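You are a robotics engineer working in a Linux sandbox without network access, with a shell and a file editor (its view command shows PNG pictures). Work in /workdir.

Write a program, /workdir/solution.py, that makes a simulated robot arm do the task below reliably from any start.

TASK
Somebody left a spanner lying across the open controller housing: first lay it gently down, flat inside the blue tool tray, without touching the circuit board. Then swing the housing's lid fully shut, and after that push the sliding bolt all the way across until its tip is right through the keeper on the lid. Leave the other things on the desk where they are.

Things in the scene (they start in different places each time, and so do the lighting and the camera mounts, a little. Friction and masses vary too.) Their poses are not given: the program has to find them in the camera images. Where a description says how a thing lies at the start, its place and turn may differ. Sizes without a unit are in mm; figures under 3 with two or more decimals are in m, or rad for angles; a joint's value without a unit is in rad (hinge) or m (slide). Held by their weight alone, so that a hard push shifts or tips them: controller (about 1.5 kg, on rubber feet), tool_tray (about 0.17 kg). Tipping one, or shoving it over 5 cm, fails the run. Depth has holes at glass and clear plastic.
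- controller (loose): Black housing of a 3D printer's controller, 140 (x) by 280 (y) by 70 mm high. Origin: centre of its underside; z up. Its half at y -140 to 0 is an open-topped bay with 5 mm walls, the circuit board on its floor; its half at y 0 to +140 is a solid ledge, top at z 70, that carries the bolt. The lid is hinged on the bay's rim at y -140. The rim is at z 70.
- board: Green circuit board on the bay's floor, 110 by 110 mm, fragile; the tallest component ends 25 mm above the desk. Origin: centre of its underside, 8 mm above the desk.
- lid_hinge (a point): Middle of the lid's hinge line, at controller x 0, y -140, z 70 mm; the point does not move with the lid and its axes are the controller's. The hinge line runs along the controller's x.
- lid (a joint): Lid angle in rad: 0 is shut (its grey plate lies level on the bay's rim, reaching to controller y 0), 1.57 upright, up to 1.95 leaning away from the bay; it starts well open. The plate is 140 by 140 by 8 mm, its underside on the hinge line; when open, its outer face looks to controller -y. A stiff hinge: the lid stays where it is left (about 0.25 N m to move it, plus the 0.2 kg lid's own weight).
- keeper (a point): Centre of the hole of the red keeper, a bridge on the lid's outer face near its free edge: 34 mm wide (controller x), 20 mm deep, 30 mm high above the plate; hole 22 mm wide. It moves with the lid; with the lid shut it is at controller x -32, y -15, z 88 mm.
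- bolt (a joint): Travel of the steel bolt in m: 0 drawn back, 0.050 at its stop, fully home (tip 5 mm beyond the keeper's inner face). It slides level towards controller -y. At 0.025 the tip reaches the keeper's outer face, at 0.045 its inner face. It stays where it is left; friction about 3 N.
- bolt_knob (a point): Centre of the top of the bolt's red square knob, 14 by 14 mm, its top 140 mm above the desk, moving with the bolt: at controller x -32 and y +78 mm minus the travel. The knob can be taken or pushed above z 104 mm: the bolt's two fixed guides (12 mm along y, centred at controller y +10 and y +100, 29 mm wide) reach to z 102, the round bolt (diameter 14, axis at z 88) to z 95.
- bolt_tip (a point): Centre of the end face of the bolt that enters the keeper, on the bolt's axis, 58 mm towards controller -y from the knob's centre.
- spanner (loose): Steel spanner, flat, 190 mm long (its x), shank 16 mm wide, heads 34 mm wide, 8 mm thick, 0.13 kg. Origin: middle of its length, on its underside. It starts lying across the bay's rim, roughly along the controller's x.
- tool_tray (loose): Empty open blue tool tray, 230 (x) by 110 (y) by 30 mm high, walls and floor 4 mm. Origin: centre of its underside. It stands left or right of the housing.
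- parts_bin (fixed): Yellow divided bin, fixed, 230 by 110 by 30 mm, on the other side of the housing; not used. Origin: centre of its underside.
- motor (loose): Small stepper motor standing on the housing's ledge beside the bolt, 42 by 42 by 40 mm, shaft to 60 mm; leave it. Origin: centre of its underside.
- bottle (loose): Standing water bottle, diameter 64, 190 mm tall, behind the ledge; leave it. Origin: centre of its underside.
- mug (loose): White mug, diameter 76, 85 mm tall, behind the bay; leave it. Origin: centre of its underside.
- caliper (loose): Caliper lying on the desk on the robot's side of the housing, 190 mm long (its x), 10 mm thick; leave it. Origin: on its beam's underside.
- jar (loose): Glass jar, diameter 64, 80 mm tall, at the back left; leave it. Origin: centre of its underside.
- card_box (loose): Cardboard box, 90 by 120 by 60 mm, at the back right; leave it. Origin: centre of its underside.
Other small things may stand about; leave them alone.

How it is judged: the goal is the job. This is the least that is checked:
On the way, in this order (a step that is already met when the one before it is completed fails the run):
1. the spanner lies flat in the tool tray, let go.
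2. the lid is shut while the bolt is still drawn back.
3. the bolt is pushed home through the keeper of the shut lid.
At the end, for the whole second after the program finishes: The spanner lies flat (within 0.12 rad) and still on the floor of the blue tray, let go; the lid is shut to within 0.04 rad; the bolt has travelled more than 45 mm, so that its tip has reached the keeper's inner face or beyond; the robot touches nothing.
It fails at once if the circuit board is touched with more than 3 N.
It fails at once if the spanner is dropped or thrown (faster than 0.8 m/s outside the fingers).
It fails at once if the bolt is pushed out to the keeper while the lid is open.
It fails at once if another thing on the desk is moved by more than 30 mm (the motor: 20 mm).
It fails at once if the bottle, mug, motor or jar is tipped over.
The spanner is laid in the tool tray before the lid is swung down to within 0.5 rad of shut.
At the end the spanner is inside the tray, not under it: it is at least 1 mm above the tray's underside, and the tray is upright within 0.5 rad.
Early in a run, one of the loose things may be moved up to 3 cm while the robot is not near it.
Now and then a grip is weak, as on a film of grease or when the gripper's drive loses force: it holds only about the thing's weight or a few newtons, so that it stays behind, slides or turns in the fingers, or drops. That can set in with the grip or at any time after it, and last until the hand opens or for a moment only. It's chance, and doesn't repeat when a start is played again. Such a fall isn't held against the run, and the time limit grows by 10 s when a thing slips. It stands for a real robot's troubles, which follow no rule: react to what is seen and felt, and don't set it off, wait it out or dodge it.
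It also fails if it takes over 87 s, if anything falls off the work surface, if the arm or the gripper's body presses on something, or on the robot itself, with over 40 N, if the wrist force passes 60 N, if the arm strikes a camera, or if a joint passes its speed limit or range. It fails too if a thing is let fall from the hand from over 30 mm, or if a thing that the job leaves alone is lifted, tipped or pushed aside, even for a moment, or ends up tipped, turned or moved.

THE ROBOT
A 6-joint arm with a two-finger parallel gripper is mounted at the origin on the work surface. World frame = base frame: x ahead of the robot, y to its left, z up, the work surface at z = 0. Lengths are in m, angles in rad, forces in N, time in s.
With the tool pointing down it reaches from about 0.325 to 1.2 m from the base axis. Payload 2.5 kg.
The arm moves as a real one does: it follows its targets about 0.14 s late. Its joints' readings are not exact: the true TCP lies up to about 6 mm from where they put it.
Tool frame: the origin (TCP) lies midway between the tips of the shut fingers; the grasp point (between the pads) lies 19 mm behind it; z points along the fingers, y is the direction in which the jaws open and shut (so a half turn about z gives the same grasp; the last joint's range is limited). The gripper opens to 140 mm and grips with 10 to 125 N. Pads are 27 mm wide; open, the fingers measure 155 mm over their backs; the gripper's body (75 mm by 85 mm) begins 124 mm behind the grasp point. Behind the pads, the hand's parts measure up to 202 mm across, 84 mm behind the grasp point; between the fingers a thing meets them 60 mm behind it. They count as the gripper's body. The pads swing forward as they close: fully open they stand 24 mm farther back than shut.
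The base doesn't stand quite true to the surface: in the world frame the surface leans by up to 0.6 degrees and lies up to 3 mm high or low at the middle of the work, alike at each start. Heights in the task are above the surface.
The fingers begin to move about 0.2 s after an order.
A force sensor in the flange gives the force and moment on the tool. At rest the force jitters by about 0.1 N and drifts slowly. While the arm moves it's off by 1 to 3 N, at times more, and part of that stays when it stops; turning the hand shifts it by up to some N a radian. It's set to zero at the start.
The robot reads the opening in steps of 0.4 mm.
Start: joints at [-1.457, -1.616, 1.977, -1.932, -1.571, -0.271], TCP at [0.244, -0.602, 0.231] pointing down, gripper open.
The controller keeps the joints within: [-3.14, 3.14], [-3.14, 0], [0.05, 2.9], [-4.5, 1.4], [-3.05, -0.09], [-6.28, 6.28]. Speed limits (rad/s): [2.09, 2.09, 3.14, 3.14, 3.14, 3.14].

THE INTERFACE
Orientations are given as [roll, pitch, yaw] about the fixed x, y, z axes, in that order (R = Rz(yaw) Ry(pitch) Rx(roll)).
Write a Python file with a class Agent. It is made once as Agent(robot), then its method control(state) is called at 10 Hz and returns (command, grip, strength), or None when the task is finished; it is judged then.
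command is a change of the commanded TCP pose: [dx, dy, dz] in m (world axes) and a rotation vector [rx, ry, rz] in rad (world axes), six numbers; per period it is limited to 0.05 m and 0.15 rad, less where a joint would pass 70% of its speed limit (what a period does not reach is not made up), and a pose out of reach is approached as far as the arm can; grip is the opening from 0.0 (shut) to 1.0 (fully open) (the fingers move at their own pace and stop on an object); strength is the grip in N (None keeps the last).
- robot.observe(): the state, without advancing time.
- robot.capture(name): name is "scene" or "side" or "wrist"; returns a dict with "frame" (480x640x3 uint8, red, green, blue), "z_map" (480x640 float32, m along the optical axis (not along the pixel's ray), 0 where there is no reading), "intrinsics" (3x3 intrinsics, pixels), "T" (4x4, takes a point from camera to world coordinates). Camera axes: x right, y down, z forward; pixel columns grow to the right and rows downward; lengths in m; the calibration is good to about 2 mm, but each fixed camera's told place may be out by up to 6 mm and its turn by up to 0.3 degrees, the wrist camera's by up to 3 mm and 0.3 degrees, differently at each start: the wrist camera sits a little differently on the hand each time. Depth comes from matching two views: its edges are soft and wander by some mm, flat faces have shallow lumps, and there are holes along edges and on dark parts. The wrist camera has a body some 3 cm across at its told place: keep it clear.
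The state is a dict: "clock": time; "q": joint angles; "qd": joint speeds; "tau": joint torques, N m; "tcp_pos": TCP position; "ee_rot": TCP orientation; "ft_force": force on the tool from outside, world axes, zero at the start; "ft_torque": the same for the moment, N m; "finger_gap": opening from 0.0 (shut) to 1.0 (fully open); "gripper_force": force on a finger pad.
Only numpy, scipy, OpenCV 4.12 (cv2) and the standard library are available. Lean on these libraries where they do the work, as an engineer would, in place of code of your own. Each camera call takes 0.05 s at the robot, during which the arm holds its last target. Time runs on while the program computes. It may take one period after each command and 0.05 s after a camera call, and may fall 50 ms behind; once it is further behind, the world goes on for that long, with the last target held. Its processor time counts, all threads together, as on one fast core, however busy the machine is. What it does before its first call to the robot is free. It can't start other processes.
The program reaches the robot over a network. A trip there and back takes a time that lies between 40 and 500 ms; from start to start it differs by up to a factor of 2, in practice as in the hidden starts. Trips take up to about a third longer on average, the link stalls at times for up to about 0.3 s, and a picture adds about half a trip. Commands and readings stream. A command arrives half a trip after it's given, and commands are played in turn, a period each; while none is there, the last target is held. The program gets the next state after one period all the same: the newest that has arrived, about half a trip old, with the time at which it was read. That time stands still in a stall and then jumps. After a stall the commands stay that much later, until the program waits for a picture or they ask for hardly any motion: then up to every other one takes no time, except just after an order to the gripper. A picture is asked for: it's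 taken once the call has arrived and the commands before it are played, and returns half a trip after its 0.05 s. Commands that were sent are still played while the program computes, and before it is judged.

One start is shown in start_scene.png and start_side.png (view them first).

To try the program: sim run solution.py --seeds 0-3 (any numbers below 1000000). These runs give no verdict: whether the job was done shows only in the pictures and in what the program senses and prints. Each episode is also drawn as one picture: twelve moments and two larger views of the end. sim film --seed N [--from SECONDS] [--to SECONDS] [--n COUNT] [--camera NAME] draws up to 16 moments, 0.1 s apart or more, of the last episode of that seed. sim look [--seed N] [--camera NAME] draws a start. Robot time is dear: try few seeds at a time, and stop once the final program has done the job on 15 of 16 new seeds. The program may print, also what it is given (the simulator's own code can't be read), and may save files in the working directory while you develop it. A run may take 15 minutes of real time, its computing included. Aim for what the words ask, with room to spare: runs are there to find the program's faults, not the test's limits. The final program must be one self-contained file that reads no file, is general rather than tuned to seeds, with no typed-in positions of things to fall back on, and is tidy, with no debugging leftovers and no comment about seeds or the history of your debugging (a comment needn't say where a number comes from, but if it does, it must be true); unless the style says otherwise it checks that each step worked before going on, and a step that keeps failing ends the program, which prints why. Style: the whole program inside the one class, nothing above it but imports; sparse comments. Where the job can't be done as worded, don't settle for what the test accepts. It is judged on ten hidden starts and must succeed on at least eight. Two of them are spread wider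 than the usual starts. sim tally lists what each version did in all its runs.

```bash
cd /workdir; ls -la; sim --help; nproc; python3 -V
```

View /workdir/start_scene.png

View /workdir/start_side.png

```text
total 828
drwxr-xr-x  3 agent agent   4096 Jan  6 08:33 .
drwxr-xr-x 23 root  root    4096 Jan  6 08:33 ..
drwxr-xr-x  2 agent agent   4096 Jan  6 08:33 pics
-rw-r--r--  1 agent agent 467800 Jan  1  1970 start_scene.png
-rw-r--r--  1 agent agent 362288 Jan  1  1970 start_side.png
usage: sim [-h] {run,look,film,tally} ...

positional arguments:
  {run,look,film,tally}

options:
  -h, --help            show this help message and exit
4
Python 3.13.15
```

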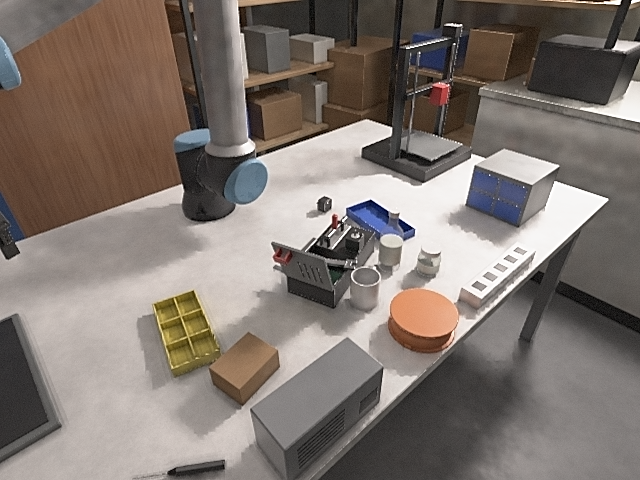

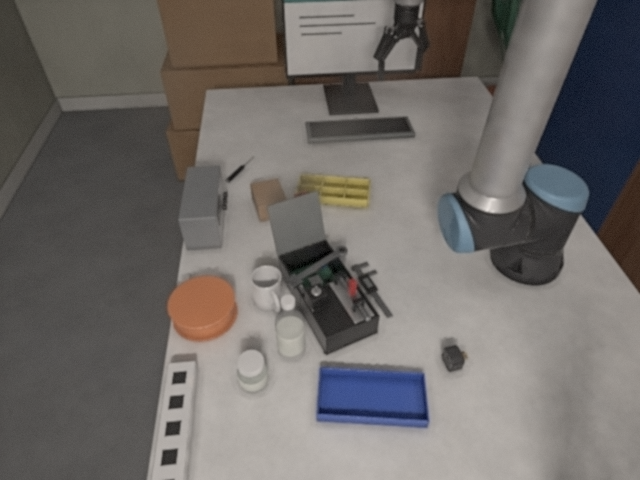

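```bash
cd /workdir; for c in run look film tally; do sim $c --help; done; ls pics; sim tally; python3 -c "import numpy,scipy,cv2;print(numpy.__version__,scipy.__version__,cv2.__version__)"; pip list 2>/dev/null
```

```text
usage: sim run [-h] [--seeds SEEDS] [--film] program

positional arguments:
  program

options:
  -h, --help     show this help message and exit
  --seeds SEEDS
  --film
usage: sim look [-h] [--seed SEED] [--camera CAMERA]

options:
  -h, --help       show this help message and exit
  --seed SEED
  --camera CAMERA
usage: sim film [-h] [--seed SEED] [--from START] [--to STOP] [--n N]
                [--camera CAMERA]

options:
  -h, --help       show this help message and exit
  --seed SEED
  --from START
  --to STOP
  --n N
  --camera CAMERA
usage: sim tally [-h] [program]

positional arguments:
  program

options:
  -h, --help  show this help message and exit
no runs yet
2.3.5 1.16.1 4.12.0
```

```bash
cd /workdir; for s in 0 1 2 3 4 5; do sim look --seed $s --camera side; done; sim look --seed 0 --camera wrist; sim look --seed 0 --camera scene; ls pics
```

```text
picture: /workdir/pics/look_1.png
picture: /workdir/pics/look_2.png
picture: /workdir/pics/look_3.png
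picture: /workdir/pics/look_4.png
picture: /workdir/pics/look_5.png
picture: /workdir/pics/look_6.png
picture: /workdir/pics/look_7.png
picture: /workdir/pics/look_8.png
look_1.png
look_2.png
look_3.png
look_4.png
look_5.png
look_6.png
look_7.png
look_8.png
```

```bash
cd /workdir; python3 -c "
import cv2,numpy as np
im=[cv2.imread(f'pics/look_{i}.png') for i in range(1,9)]
print([i.shape for i in im])
cv2.imwrite('m.png',np.vstack([np.hstack(im[0:3]),np.hstack(im[3:6])]))
cv2.imwrite('m2.png',np.hstack(im[6:8]))"
```

View /workdir/m.png

View /workdir/m2.png

```text
[(480, 640, 3), (480, 640, 3), (480, 640, 3), (480, 640, 3), (480, 640, 3), (480, 640, 3), (480, 640, 3), (480, 640, 3)]
```

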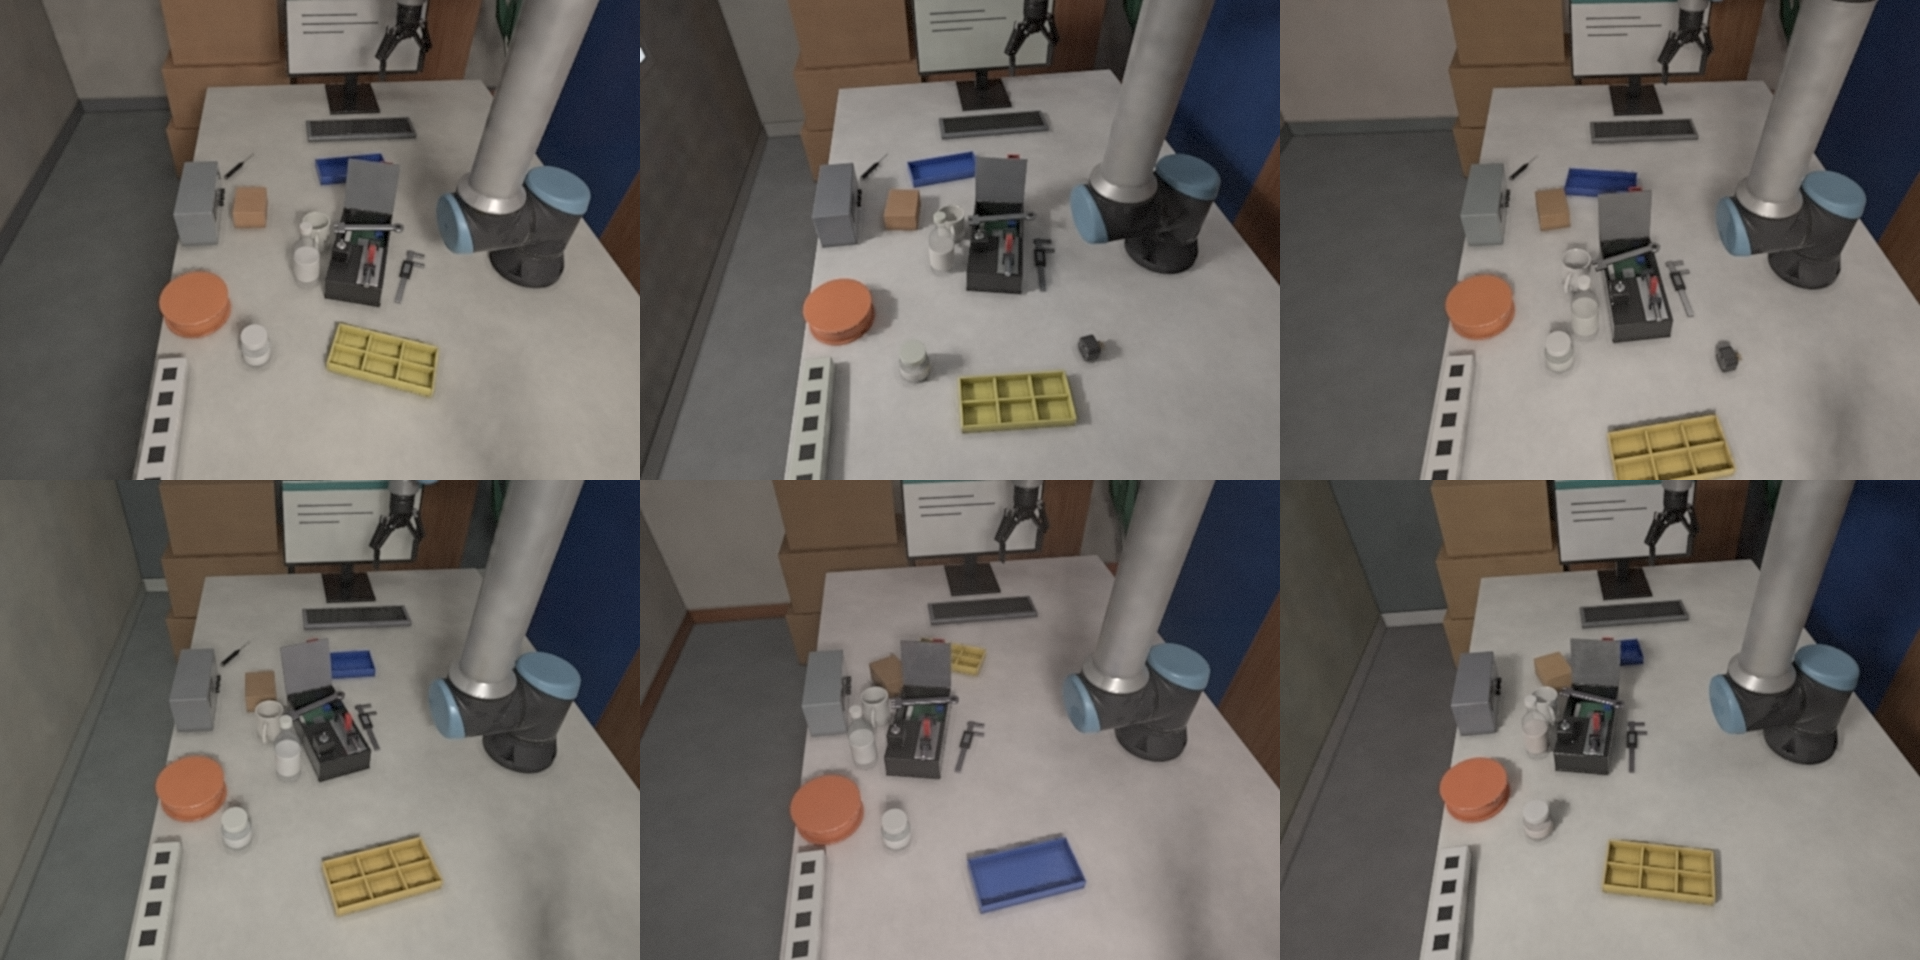

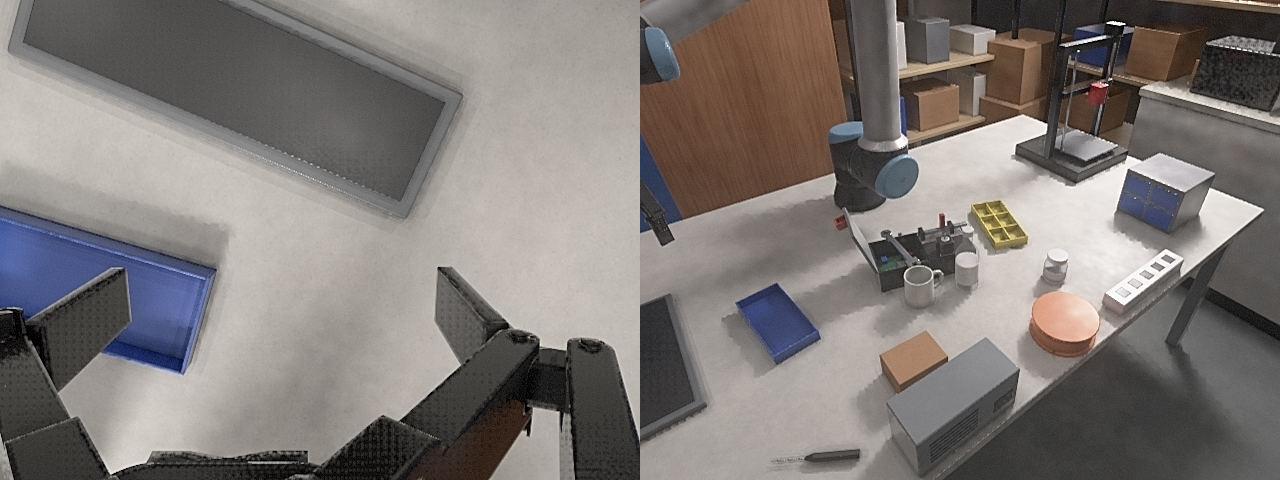

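```bash
cd /workdir; mkdir -p data; cat > probe0.py <<'E'
import numpy as np, pickle, time, os
class Agent:
    def __init__(s, robot):
        s.r=robot
    def control(s, st):
        np.set_printoptions(precision=4,suppress=True)
        print(st)
        d={}
        for n in ('scene','side','wrist'):
            d[n]=s.r.capture(n); print(n,d[n]['T'],d[n]['intrinsics'],s.r.observe()['clock'])
        d['st']=st
        pickle.dump(d,open('data/p0.pkl','wb'))
        return None
E
sim run probe0.py --seeds 0; ls data pics
```

```text
seed 0: ran (1.67 s)
  peaks (forces smoothed over 0.04 s; joint_speed as a share of its limit): {'wrist_N': 0.04, 'joint_speed': 0.0}
  printed:
    {'clock': 0.0, 'q': array([-1.457 , -1.6163,  1.9774, -1.9319, -1.5708, -0.271 ]), 'qd': array([ 0.0007, -0.0002, -0.0003, -0.0004,  0.0002, -0.0001]), 'tau': array([ -0.2692, -40.226 , -44.7324,  -4.2966,  -0.0231,   0.0093]), 'tcp_pos': array([ 0.244 , -0.6025,  0.2312]), 'ee_rot': array([-3.1416,  0.    , -1.186 ]), 'ft_force': array([0., 0., 0.]), 'ft_torque': array([-0.    , -0.0005,  0.0003]), 'gripper_force': 0.0, 'finger_gap': 0.9987857142857143}
    scene [[ 0.6206  0.4813 -0.6191  1.2173]
     [ 0.7841 -0.373   0.496  -0.5197]
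     [ 0.0078 -0.7932 -0.6088  0.7927]
     [ 0.      0.      0.      1.    ]] [[404.8202   0.     316.6894]
     [  0.     404.8202 241.1248]
     [  0.       0.       1.    ]] 0.0917
    side [[-0.9963  0.0553 -0.0655  0.6308]
     [ 0.0855  0.6928 -0.716   0.8243]
     [ 0.0058 -0.719  -0.695   0.9257]
     [ 0.      0.      0.      1.    ]] [[468.8381   0.     320.399 ]
     [  0.     468.8381 238.6859]
     [  0.       0.       1.    ]] 0.225
    wrist [[-0.9265 -0.3679 -0.079   0.2514]
     [-0.3763  0.906   0.1939 -0.6745]
     [ 0.0002  0.2094 -0.9778  0.4556]
     [ 0.      0.      0.      1.    ]] [[456.9095   0.     324.2902]
     [  0.     456.9095 233.1112]
     [  0.       0.       1.    ]] 0.3583
1 run
data:
p0.pkl

pics:
look_1.png
look_2.png
look_3.png
look_4.png
look_5.png
look_6.png
look_7.png
look_8.png
```

```bash
cd /workdir; cat > viz.py <<'E'
import numpy as np, cv2, pickle
def cloud(c):
    K=c['intrinsics'];z=c['z_map'];v,u=np.indices(z.shape)
    p=np.stack([(u-K[0,2])/K[0,0]*z,(v-K[1,2])/K[1,1]*z,z],-1)
    return p@c['T'][:3,:3].T+c['T'][:3,3], z>0
def hmap(c,lo=-0.02,hi=0.22):
    P,ok=cloud(c)
    im=cv2.applyColorMap(np.clip((P[...,2]-lo)/(hi-lo)*255,0,255).astype(np.uint8),cv2.COLORMAP_TURBO); im[~ok]=0
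    return im
def top(c,x0=0.1,x1=1.0,y0=-0.6,y1=0.6,res=0.002):
    P,ok=cloud(c);P=P[ok];C=c['frame'][ok][:,::-1]
    o=np.argsort(P[:,2]);P=P[o];C=C[o]
    r=((x1-P[:,0])/res).astype(int);k=((y1-P[:,1])/res).astype(int)
    H,W=int((x1-x0)/res),int((y1-y0)/res)
    m=(r>=0)&(r<H)&(k>=0)&(k<W)&(P[:,2]<0.25)&(P[:,2]>-0.03)
    im=np.zeros((H,W,3),np.uint8);im[r[m],k[m]]=C[m]
    return im
E
python3 -c "
from viz import *
d=pickle.load(open('data/p0.pkl','rb'))
a=np.hstack([hmap(d[n]) for n in ('scene','side','wrist')])
b=np.hstack([top(d[n]) for n in ('scene','side','wrist')])
b=cv2.resize(b,(1920,480))
cv2.imwrite('m.png',np.vstack([a,b]))"
```

View /workdir/m.png

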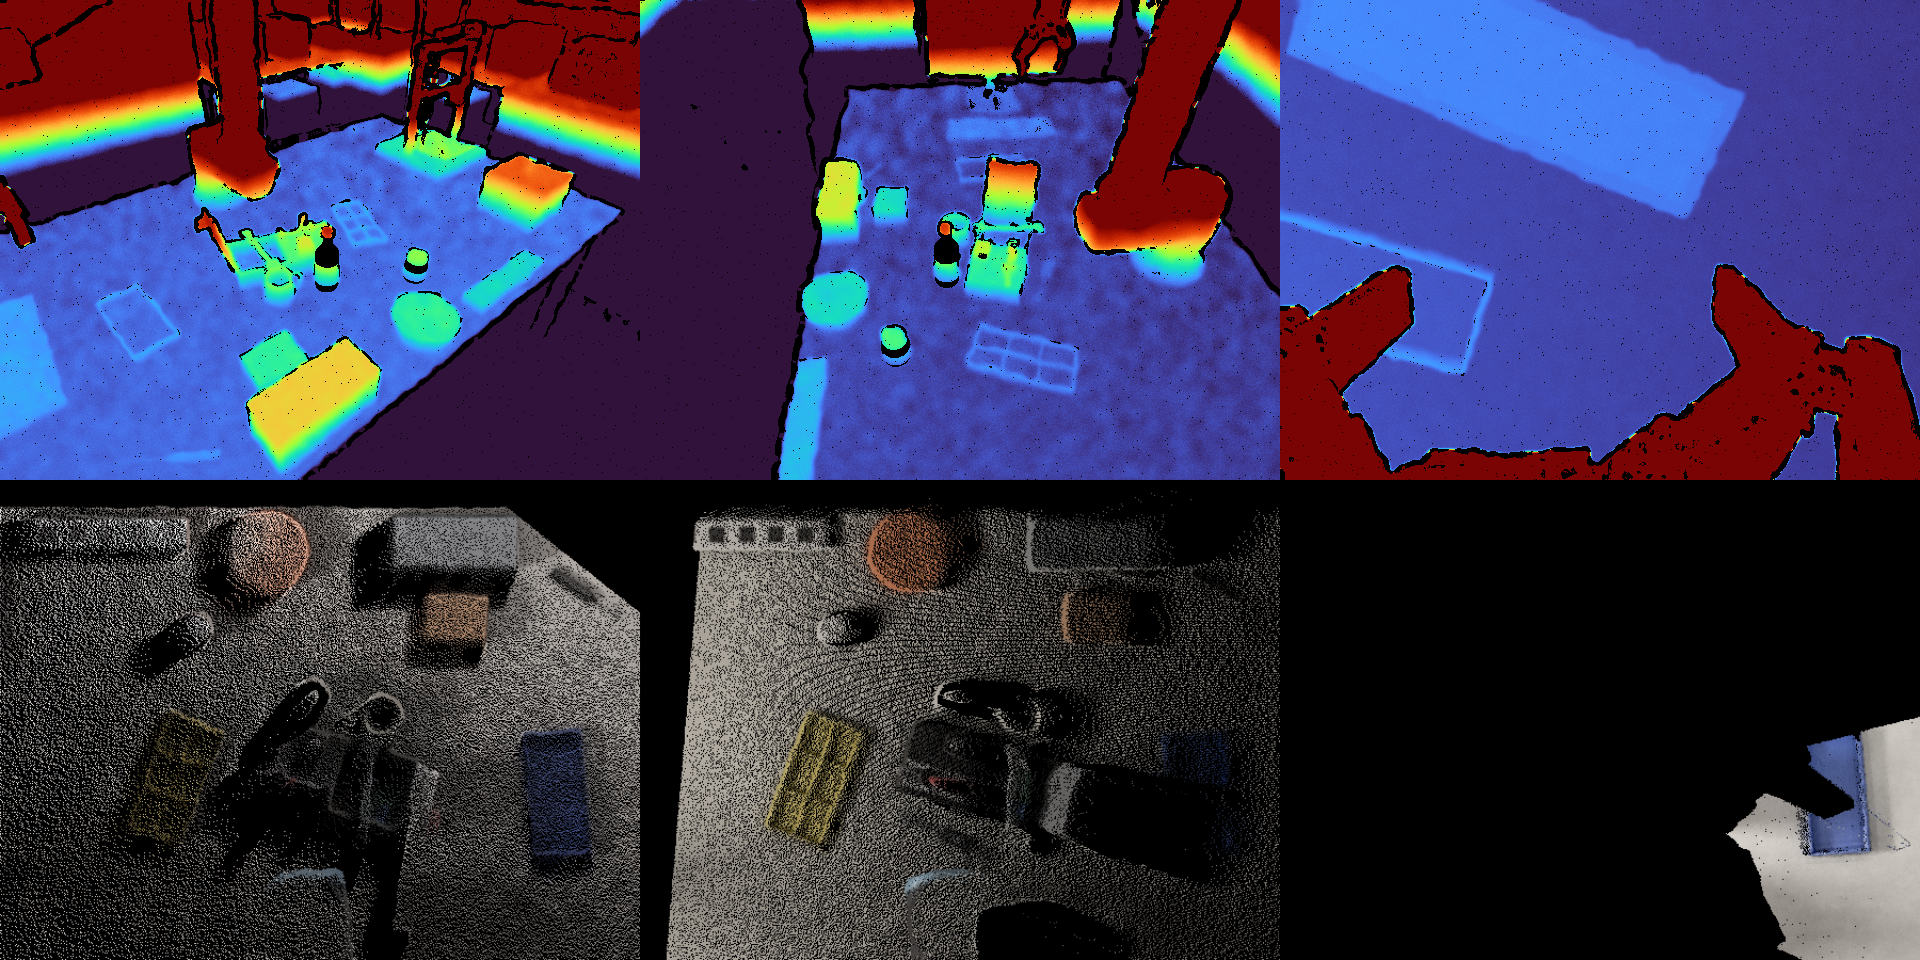

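```bash
cd /workdir; cat > probe1.py <<'E'
import numpy as np, pickle, time, os, cv2
from scipy.spatial.transform import Rotation as Rot
class Agent:
    def __init__(s, robot):
        s.r=robot; s.g=None; s.grip=1.0; s.log=[]; s.d={}
    def control(s, st):
        s.st=st
        if s.g is None:
            s.p=st['tcp_pos'].copy(); s.R=Rot.from_euler('xyz',st['ee_rot']); s.g=s.run()
        c=next(s.g,None)
        s.log.append((st,s.p.copy(),s.grip))
        if c is None:
            s.d['log']=s.log
            n=len(os.listdir('data')); pickle.dump(s.d,open(f'data/p1_{n}.pkl','wb')); print(n)
            return None
        return c,s.grip,40
    def move(s,p,yaw,v=0.3):
        R=Rot.from_euler('xyz',[np.pi,0,yaw]); d=np.array(p)-s.p; w=(R*s.R.inv()).as_rotvec()
        n=int(np.ceil(max(np.linalg.norm(d)/v,np.linalg.norm(w)/0.8,0.3)*15))
        u=np.linspace(0,1,n+1); u=np.diff(3*u**2-2*u**3)
        for k in u:
            s.p=s.p+k*d
            yield np.r_[k*d,k*w]
        s.R=R
    def wait(s,n):
        for _ in range(n): yield np.zeros(6)
    def cloud(s,c):
        K=c['intrinsics'];z=c['z_map'];v,u=np.indices(z.shape)
        p=np.stack([(u-K[0,2])/K[0,0]*z,(v-K[1,2])/K[1,1]*z,z],-1)
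        return p@c['T'][:3,:3].T+c['T'][:3,3], z>0
    def snap(s,name):
        yield from s.wait(4)
        s.d[name]=s.r.capture('wrist'); s.d[name]['st']=s.r.observe(); s.d[name]['cmd']=s.p.copy()
    def run(s):
        red=[];blue=[]
        for n in ('scene','side'):
            c=s.d[n]=s.r.capture(n); P,ok=s.cloud(c); h=cv2.cvtColor(c['frame'],cv2.COLOR_RGB2HSV)
            ok&=(P[...,0]>0.25)&(P[...,0]<0.8)&(abs(P[...,1])<0.55)
            red.append(P[ok&((h[...,0]<5)|(h[...,0]>170))&(h[...,1]>120)&(h[...,2]>50)])
            blue.append(P[ok&(abs(h[...,0].astype(int)-113)<10)&(h[...,1]>120)&(P[...,2]<0.04)&(P[...,2]>-0.02)])
        red=np.vstack(red);blue=np.vstack(blue)
        kn=np.median(red[(red[:,2]>0.1)&(red[:,2]<0.145)],0); ke=np.median(red[(red[:,2]>0.16)&(red[:,2]<0.22)],0)
        ey=(kn-ke)[:2];ey/=np.linalg.norm(ey);ex=np.array([ey[1],-ey[0]]);yaw=np.arctan2(ex[1],ex[0])
        o=kn[:2]+0.032*ex-0.078*ey; t=np.median(blue,0); print(o,yaw,t)
        yield from s.move([*s.p[:2],0.30],-1.186)
        yield from s.move([*(o-0.04*ex-0.04*ey),0.27],yaw)
        yield from s.snap('w0')
        yield from s.move([*(o-0.03*ex-0.06*ey),0.24],yaw)
        s.grip=0.0
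        yield from s.wait(12)
        yield from s.snap('w1')
        s.grip=0.35
        yield from s.move([*(o-0.0*ex-0.05*ey),0.15],yaw)
        yield from s.snap('w2')
        s.d['side2']=s.r.capture('side');s.d['scene2']=s.r.capture('scene')
        yield from s.move([*s.p[:2],0.27],yaw)
        yield from s.move([t[0]-0.04,t[1],0.27],0)
        s.grip=1.0
        yield from s.move([t[0]-0.04,t[1],0.17],0)
        yield from s.snap('w3')
E
sim run probe1.py --seeds 0-4; ls data pics
```

```text
seed 0: ran (12.94 s)
  peaks (forces smoothed over 0.04 s; joint_speed as a share of its limit): {'wrist_N': 2.06, 'joint_speed': 0.26}
  printed:
    [ 0.44198096 -0.03330044] -0.33309698007415617 [ 0.37312272 -0.47438859  0.01214449]
    1
seed 1: ran (12.43 s)
  peaks (forces smoothed over 0.04 s; joint_speed as a share of its limit): {'wrist_N': 1.94, 'joint_speed': 0.25}
  printed:
    [ 0.44845974 -0.04666584] -0.20533482280427012 [ 0.55780543 -0.43932806  0.00320803]
    3
seed 2: ran (13.45 s)
  peaks (forces smoothed over 0.04 s; joint_speed as a share of its limit): {'wrist_N': 2.52, 'joint_speed': 0.3}
  printed:
    [0.49249194 0.07528803] 0.03626421398796965 [ 0.52910989 -0.38254688  0.00111769]
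    4
seed 3: ran (12.54 s)
  peaks (forces smoothed over 0.04 s; joint_speed as a share of its limit): {'wrist_N': 1.96, 'joint_speed': 0.26}
  printed:
    [ 0.52125303 -0.08066509] 0.2793205636266052 [ 0.41910465 -0.39763428  0.00220512]
    2
seed 4: ran (13.38 s)
  peaks (forces smoothed over 0.04 s; joint_speed as a share of its limit): {'wrist_N': 1.95, 'joint_speed': 0.26}
  printed:
    [ 0.62511213 -0.09158033] -0.28682455611155444 [0.43394024 0.3035774  0.00486718]
    5
seed 0 drawn, picture: /workdir/pics/film_6_0.png
seed 1 drawn, picture: /workdir/pics/film_6_1.png
seed 2 drawn, picture: /workdir/pics/film_6_2.png
seed 3 drawn, picture: /workdir/pics/film_6_3.png
seed 4 drawn, picture: /workdir/pics/film_6_4.png
5 run
data:
p0.pkl
p1_1.pkl
p1_2.pkl
p1_3.pkl
p1_4.pkl
p1_5.pkl

pics:
film_6_0.png
film_6_1.png
film_6_2.png
film_6_3.png
film_6_4.png
look_1.png
look_2.png
look_3.png
look_4.png
look_5.png
look_6.png
look_7.png
look_8.png
```

```bash
cd /workdir; python3 -c "
from viz import *
for k,ids in (('m',(1,2)),('m2',(3,5))):
  rows=[]
  for i in ids:
    d=pickle.load(open(f'data/p1_{i}.pkl','rb'))
    rows.append(np.hstack([d[n]['frame'][...,::-1] for n in ('w0','w1','w2')]))
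    rows.append(np.hstack([hmap(d[n]) for n in ('w0','w1','w2')]))
  cv2.imwrite(k+'.png',np.vstack(rows))"
```

View /workdir/m.png

View /workdir/m2.png

View /workdir/pics/film_6_0.png

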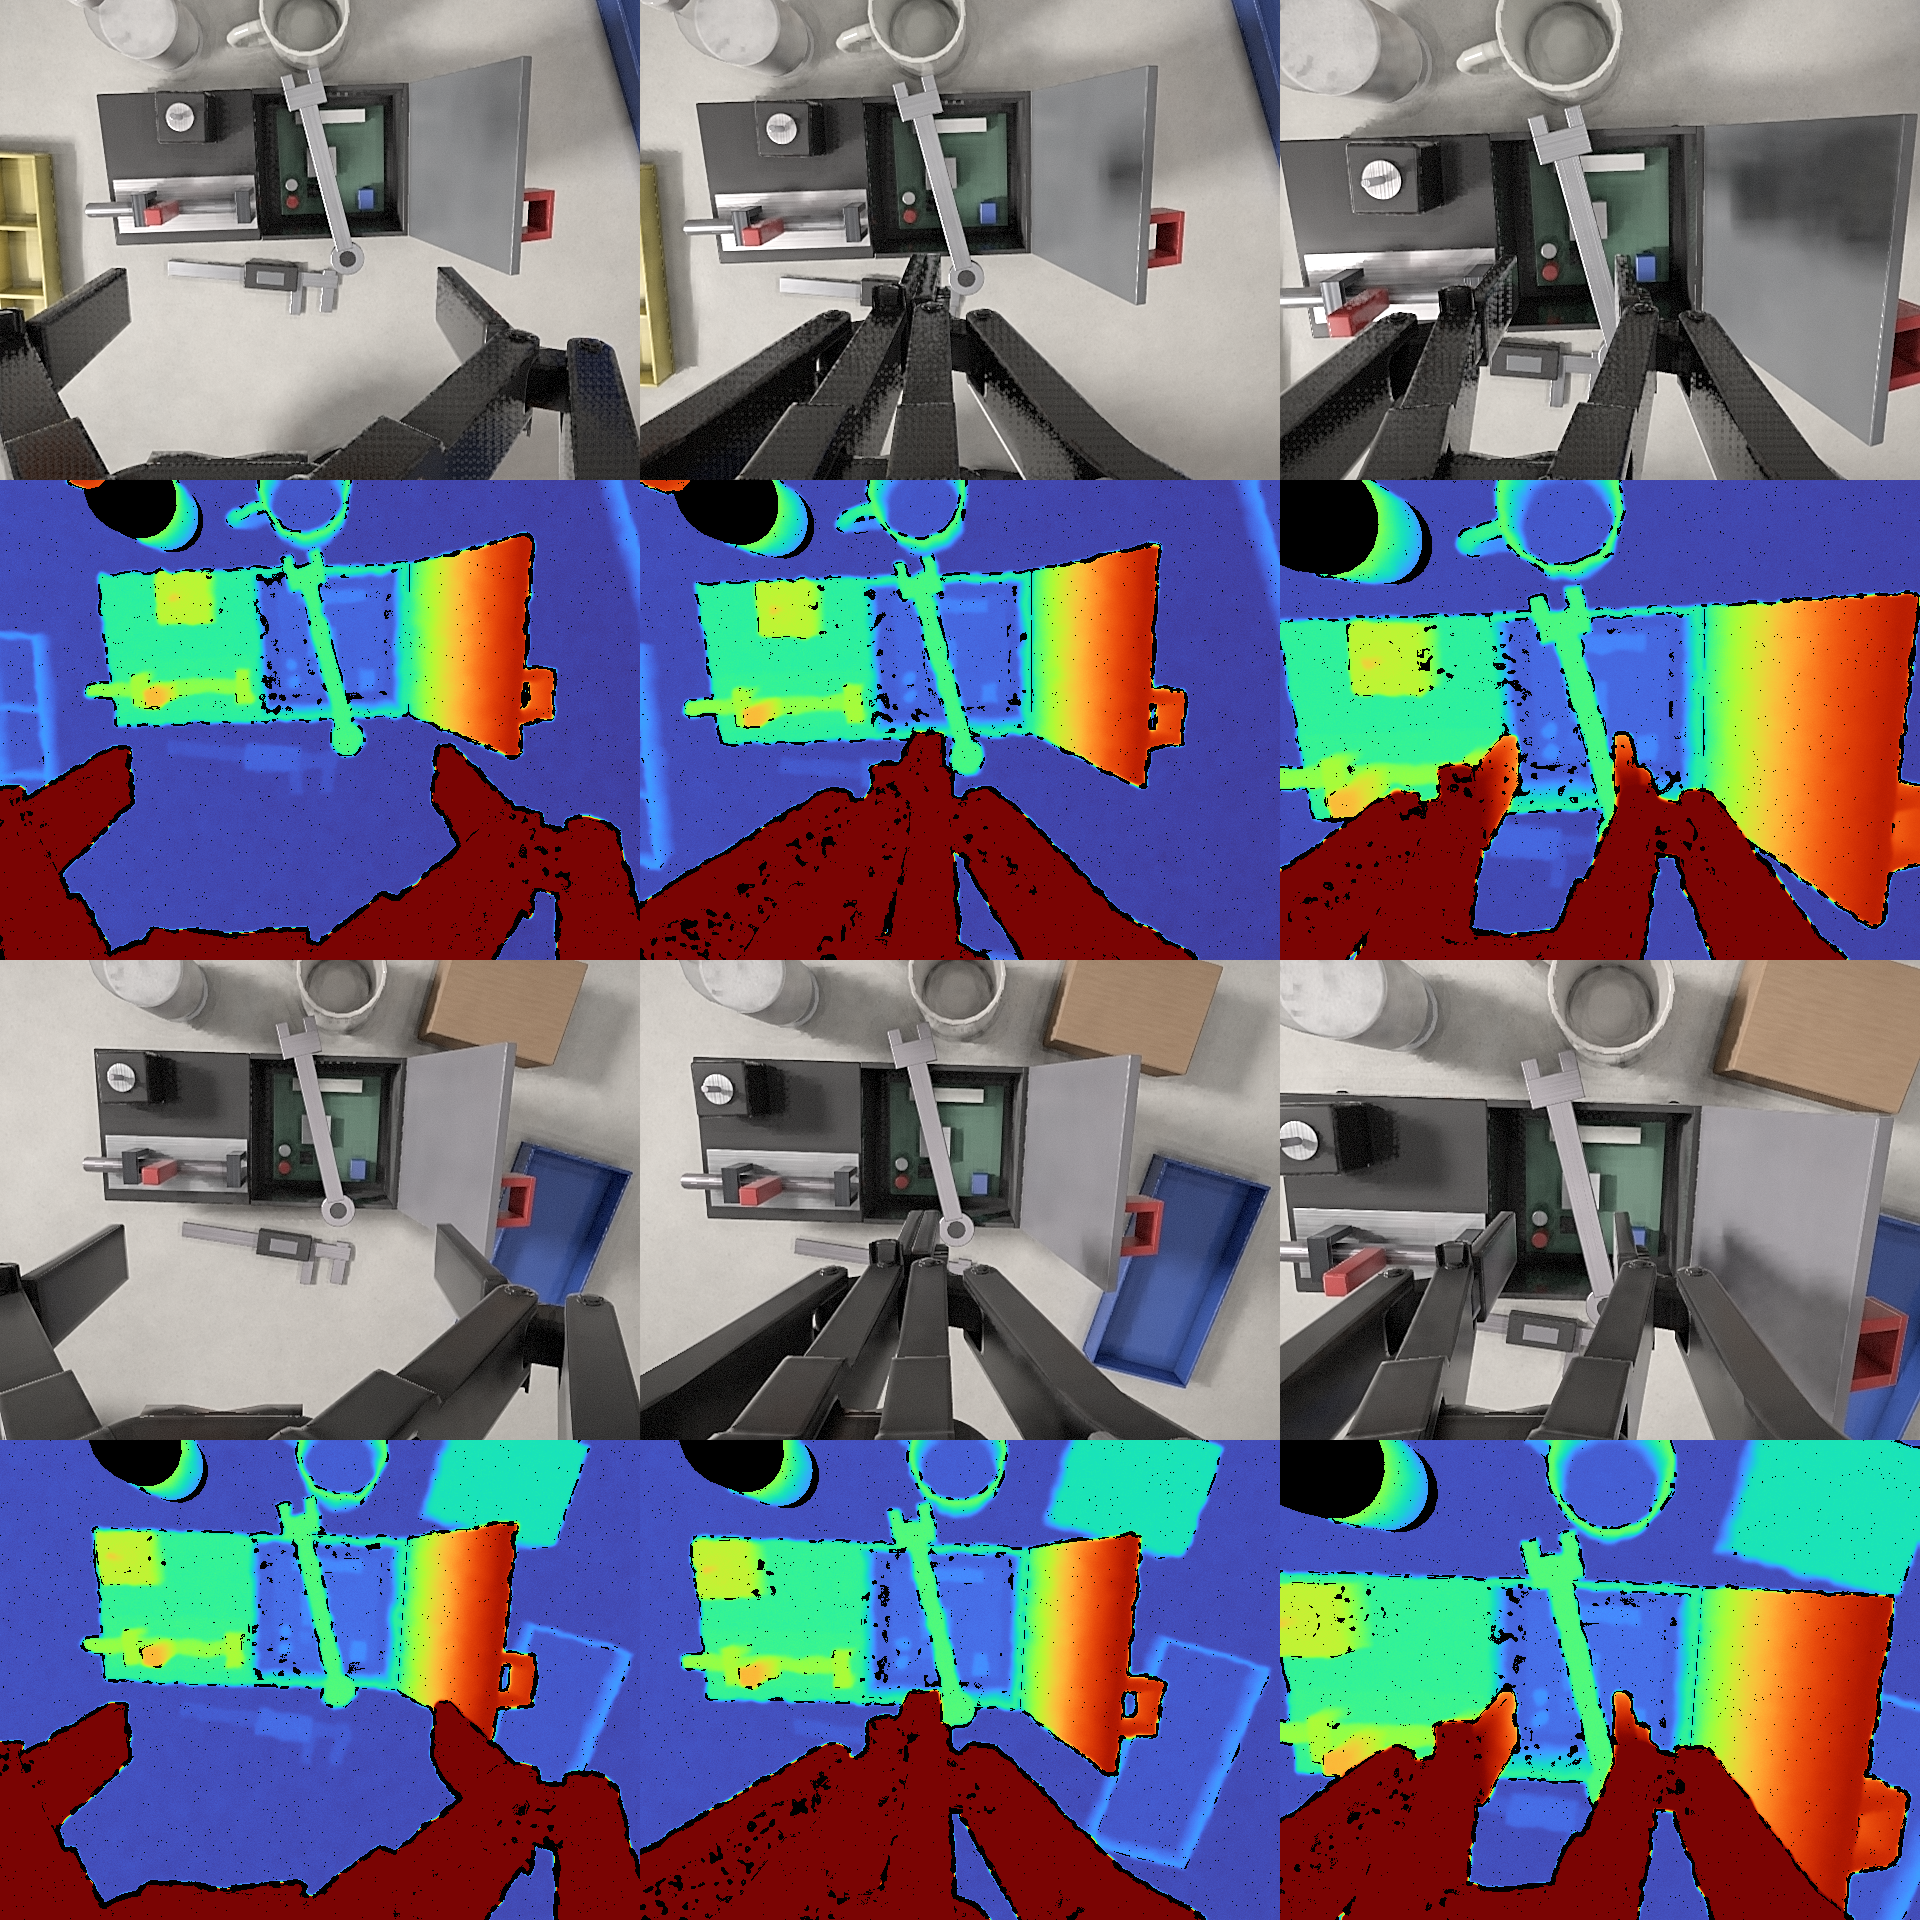

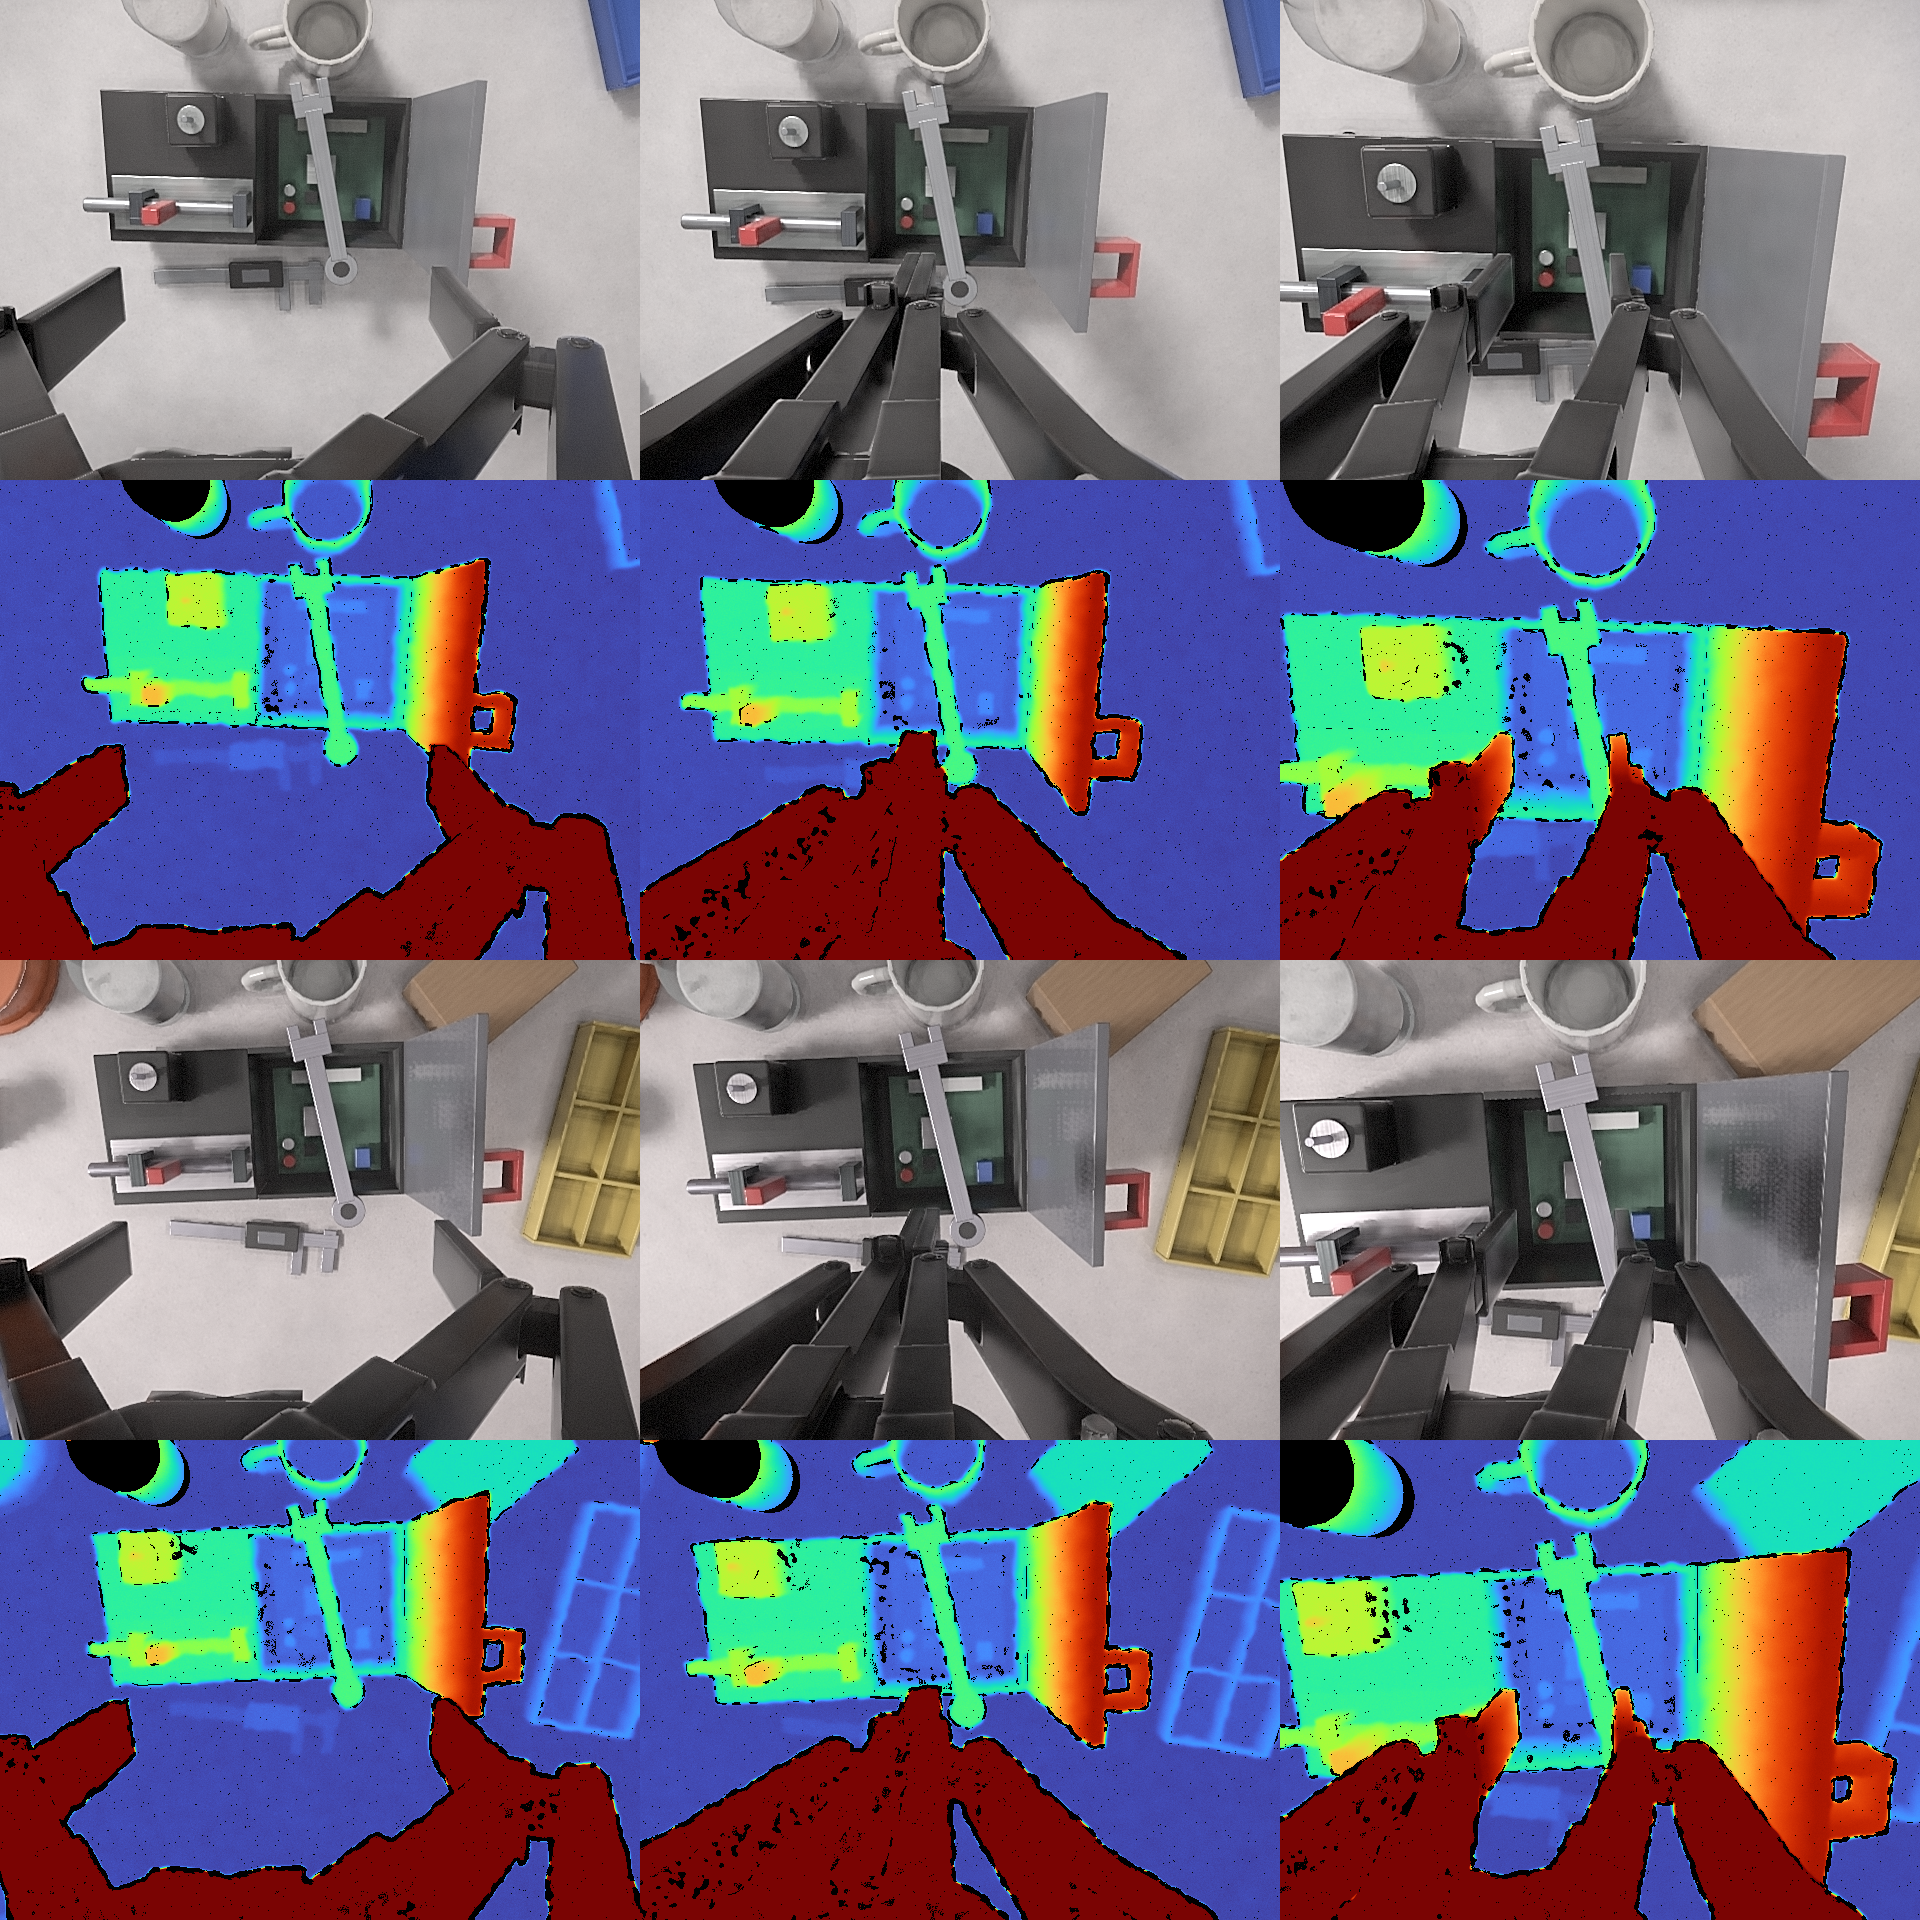

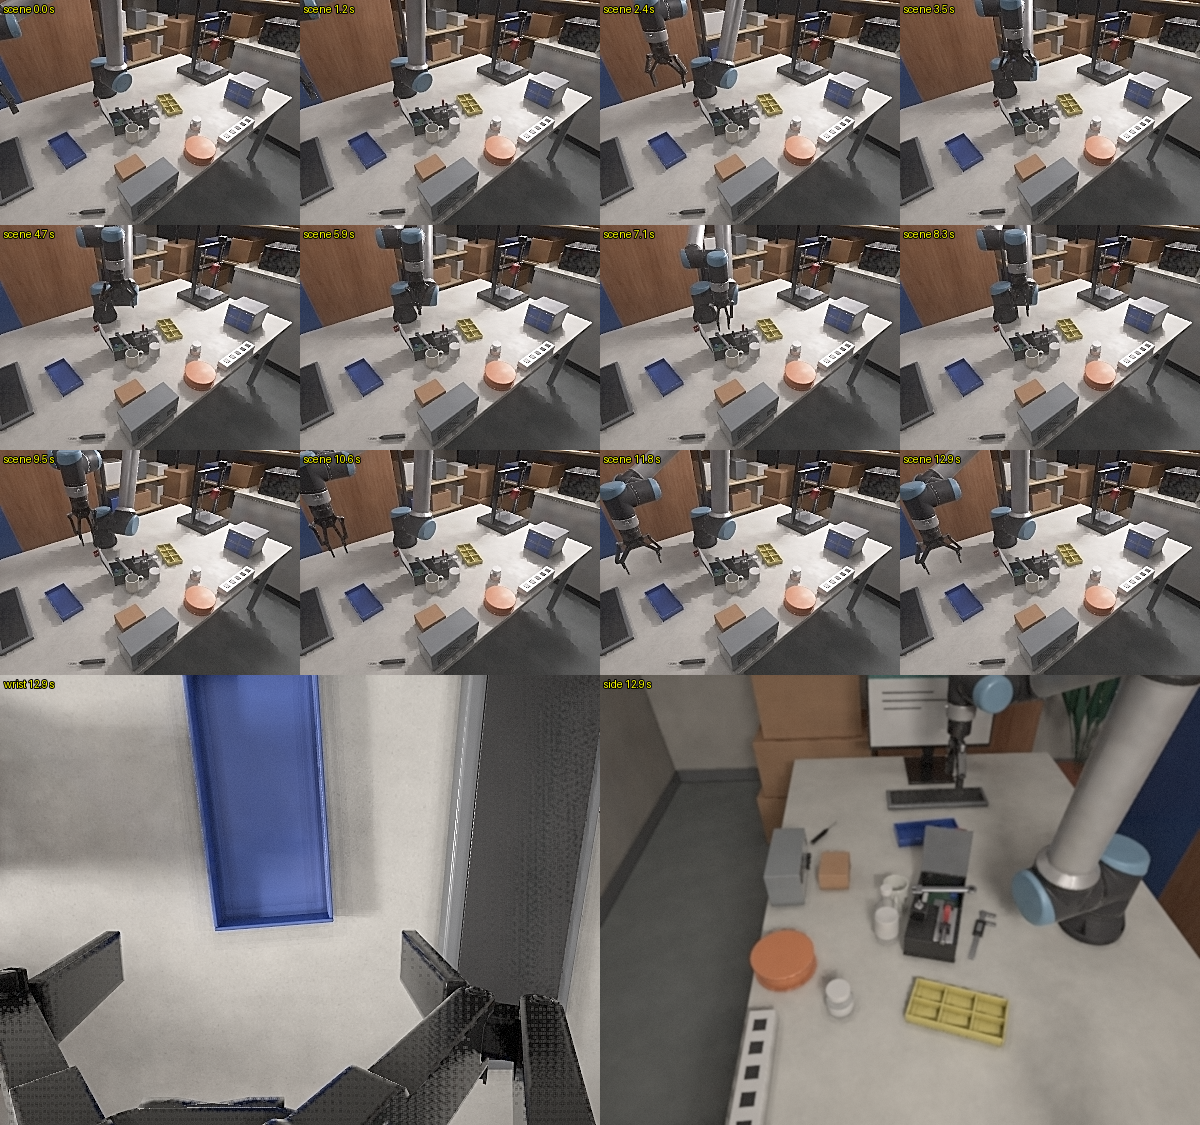

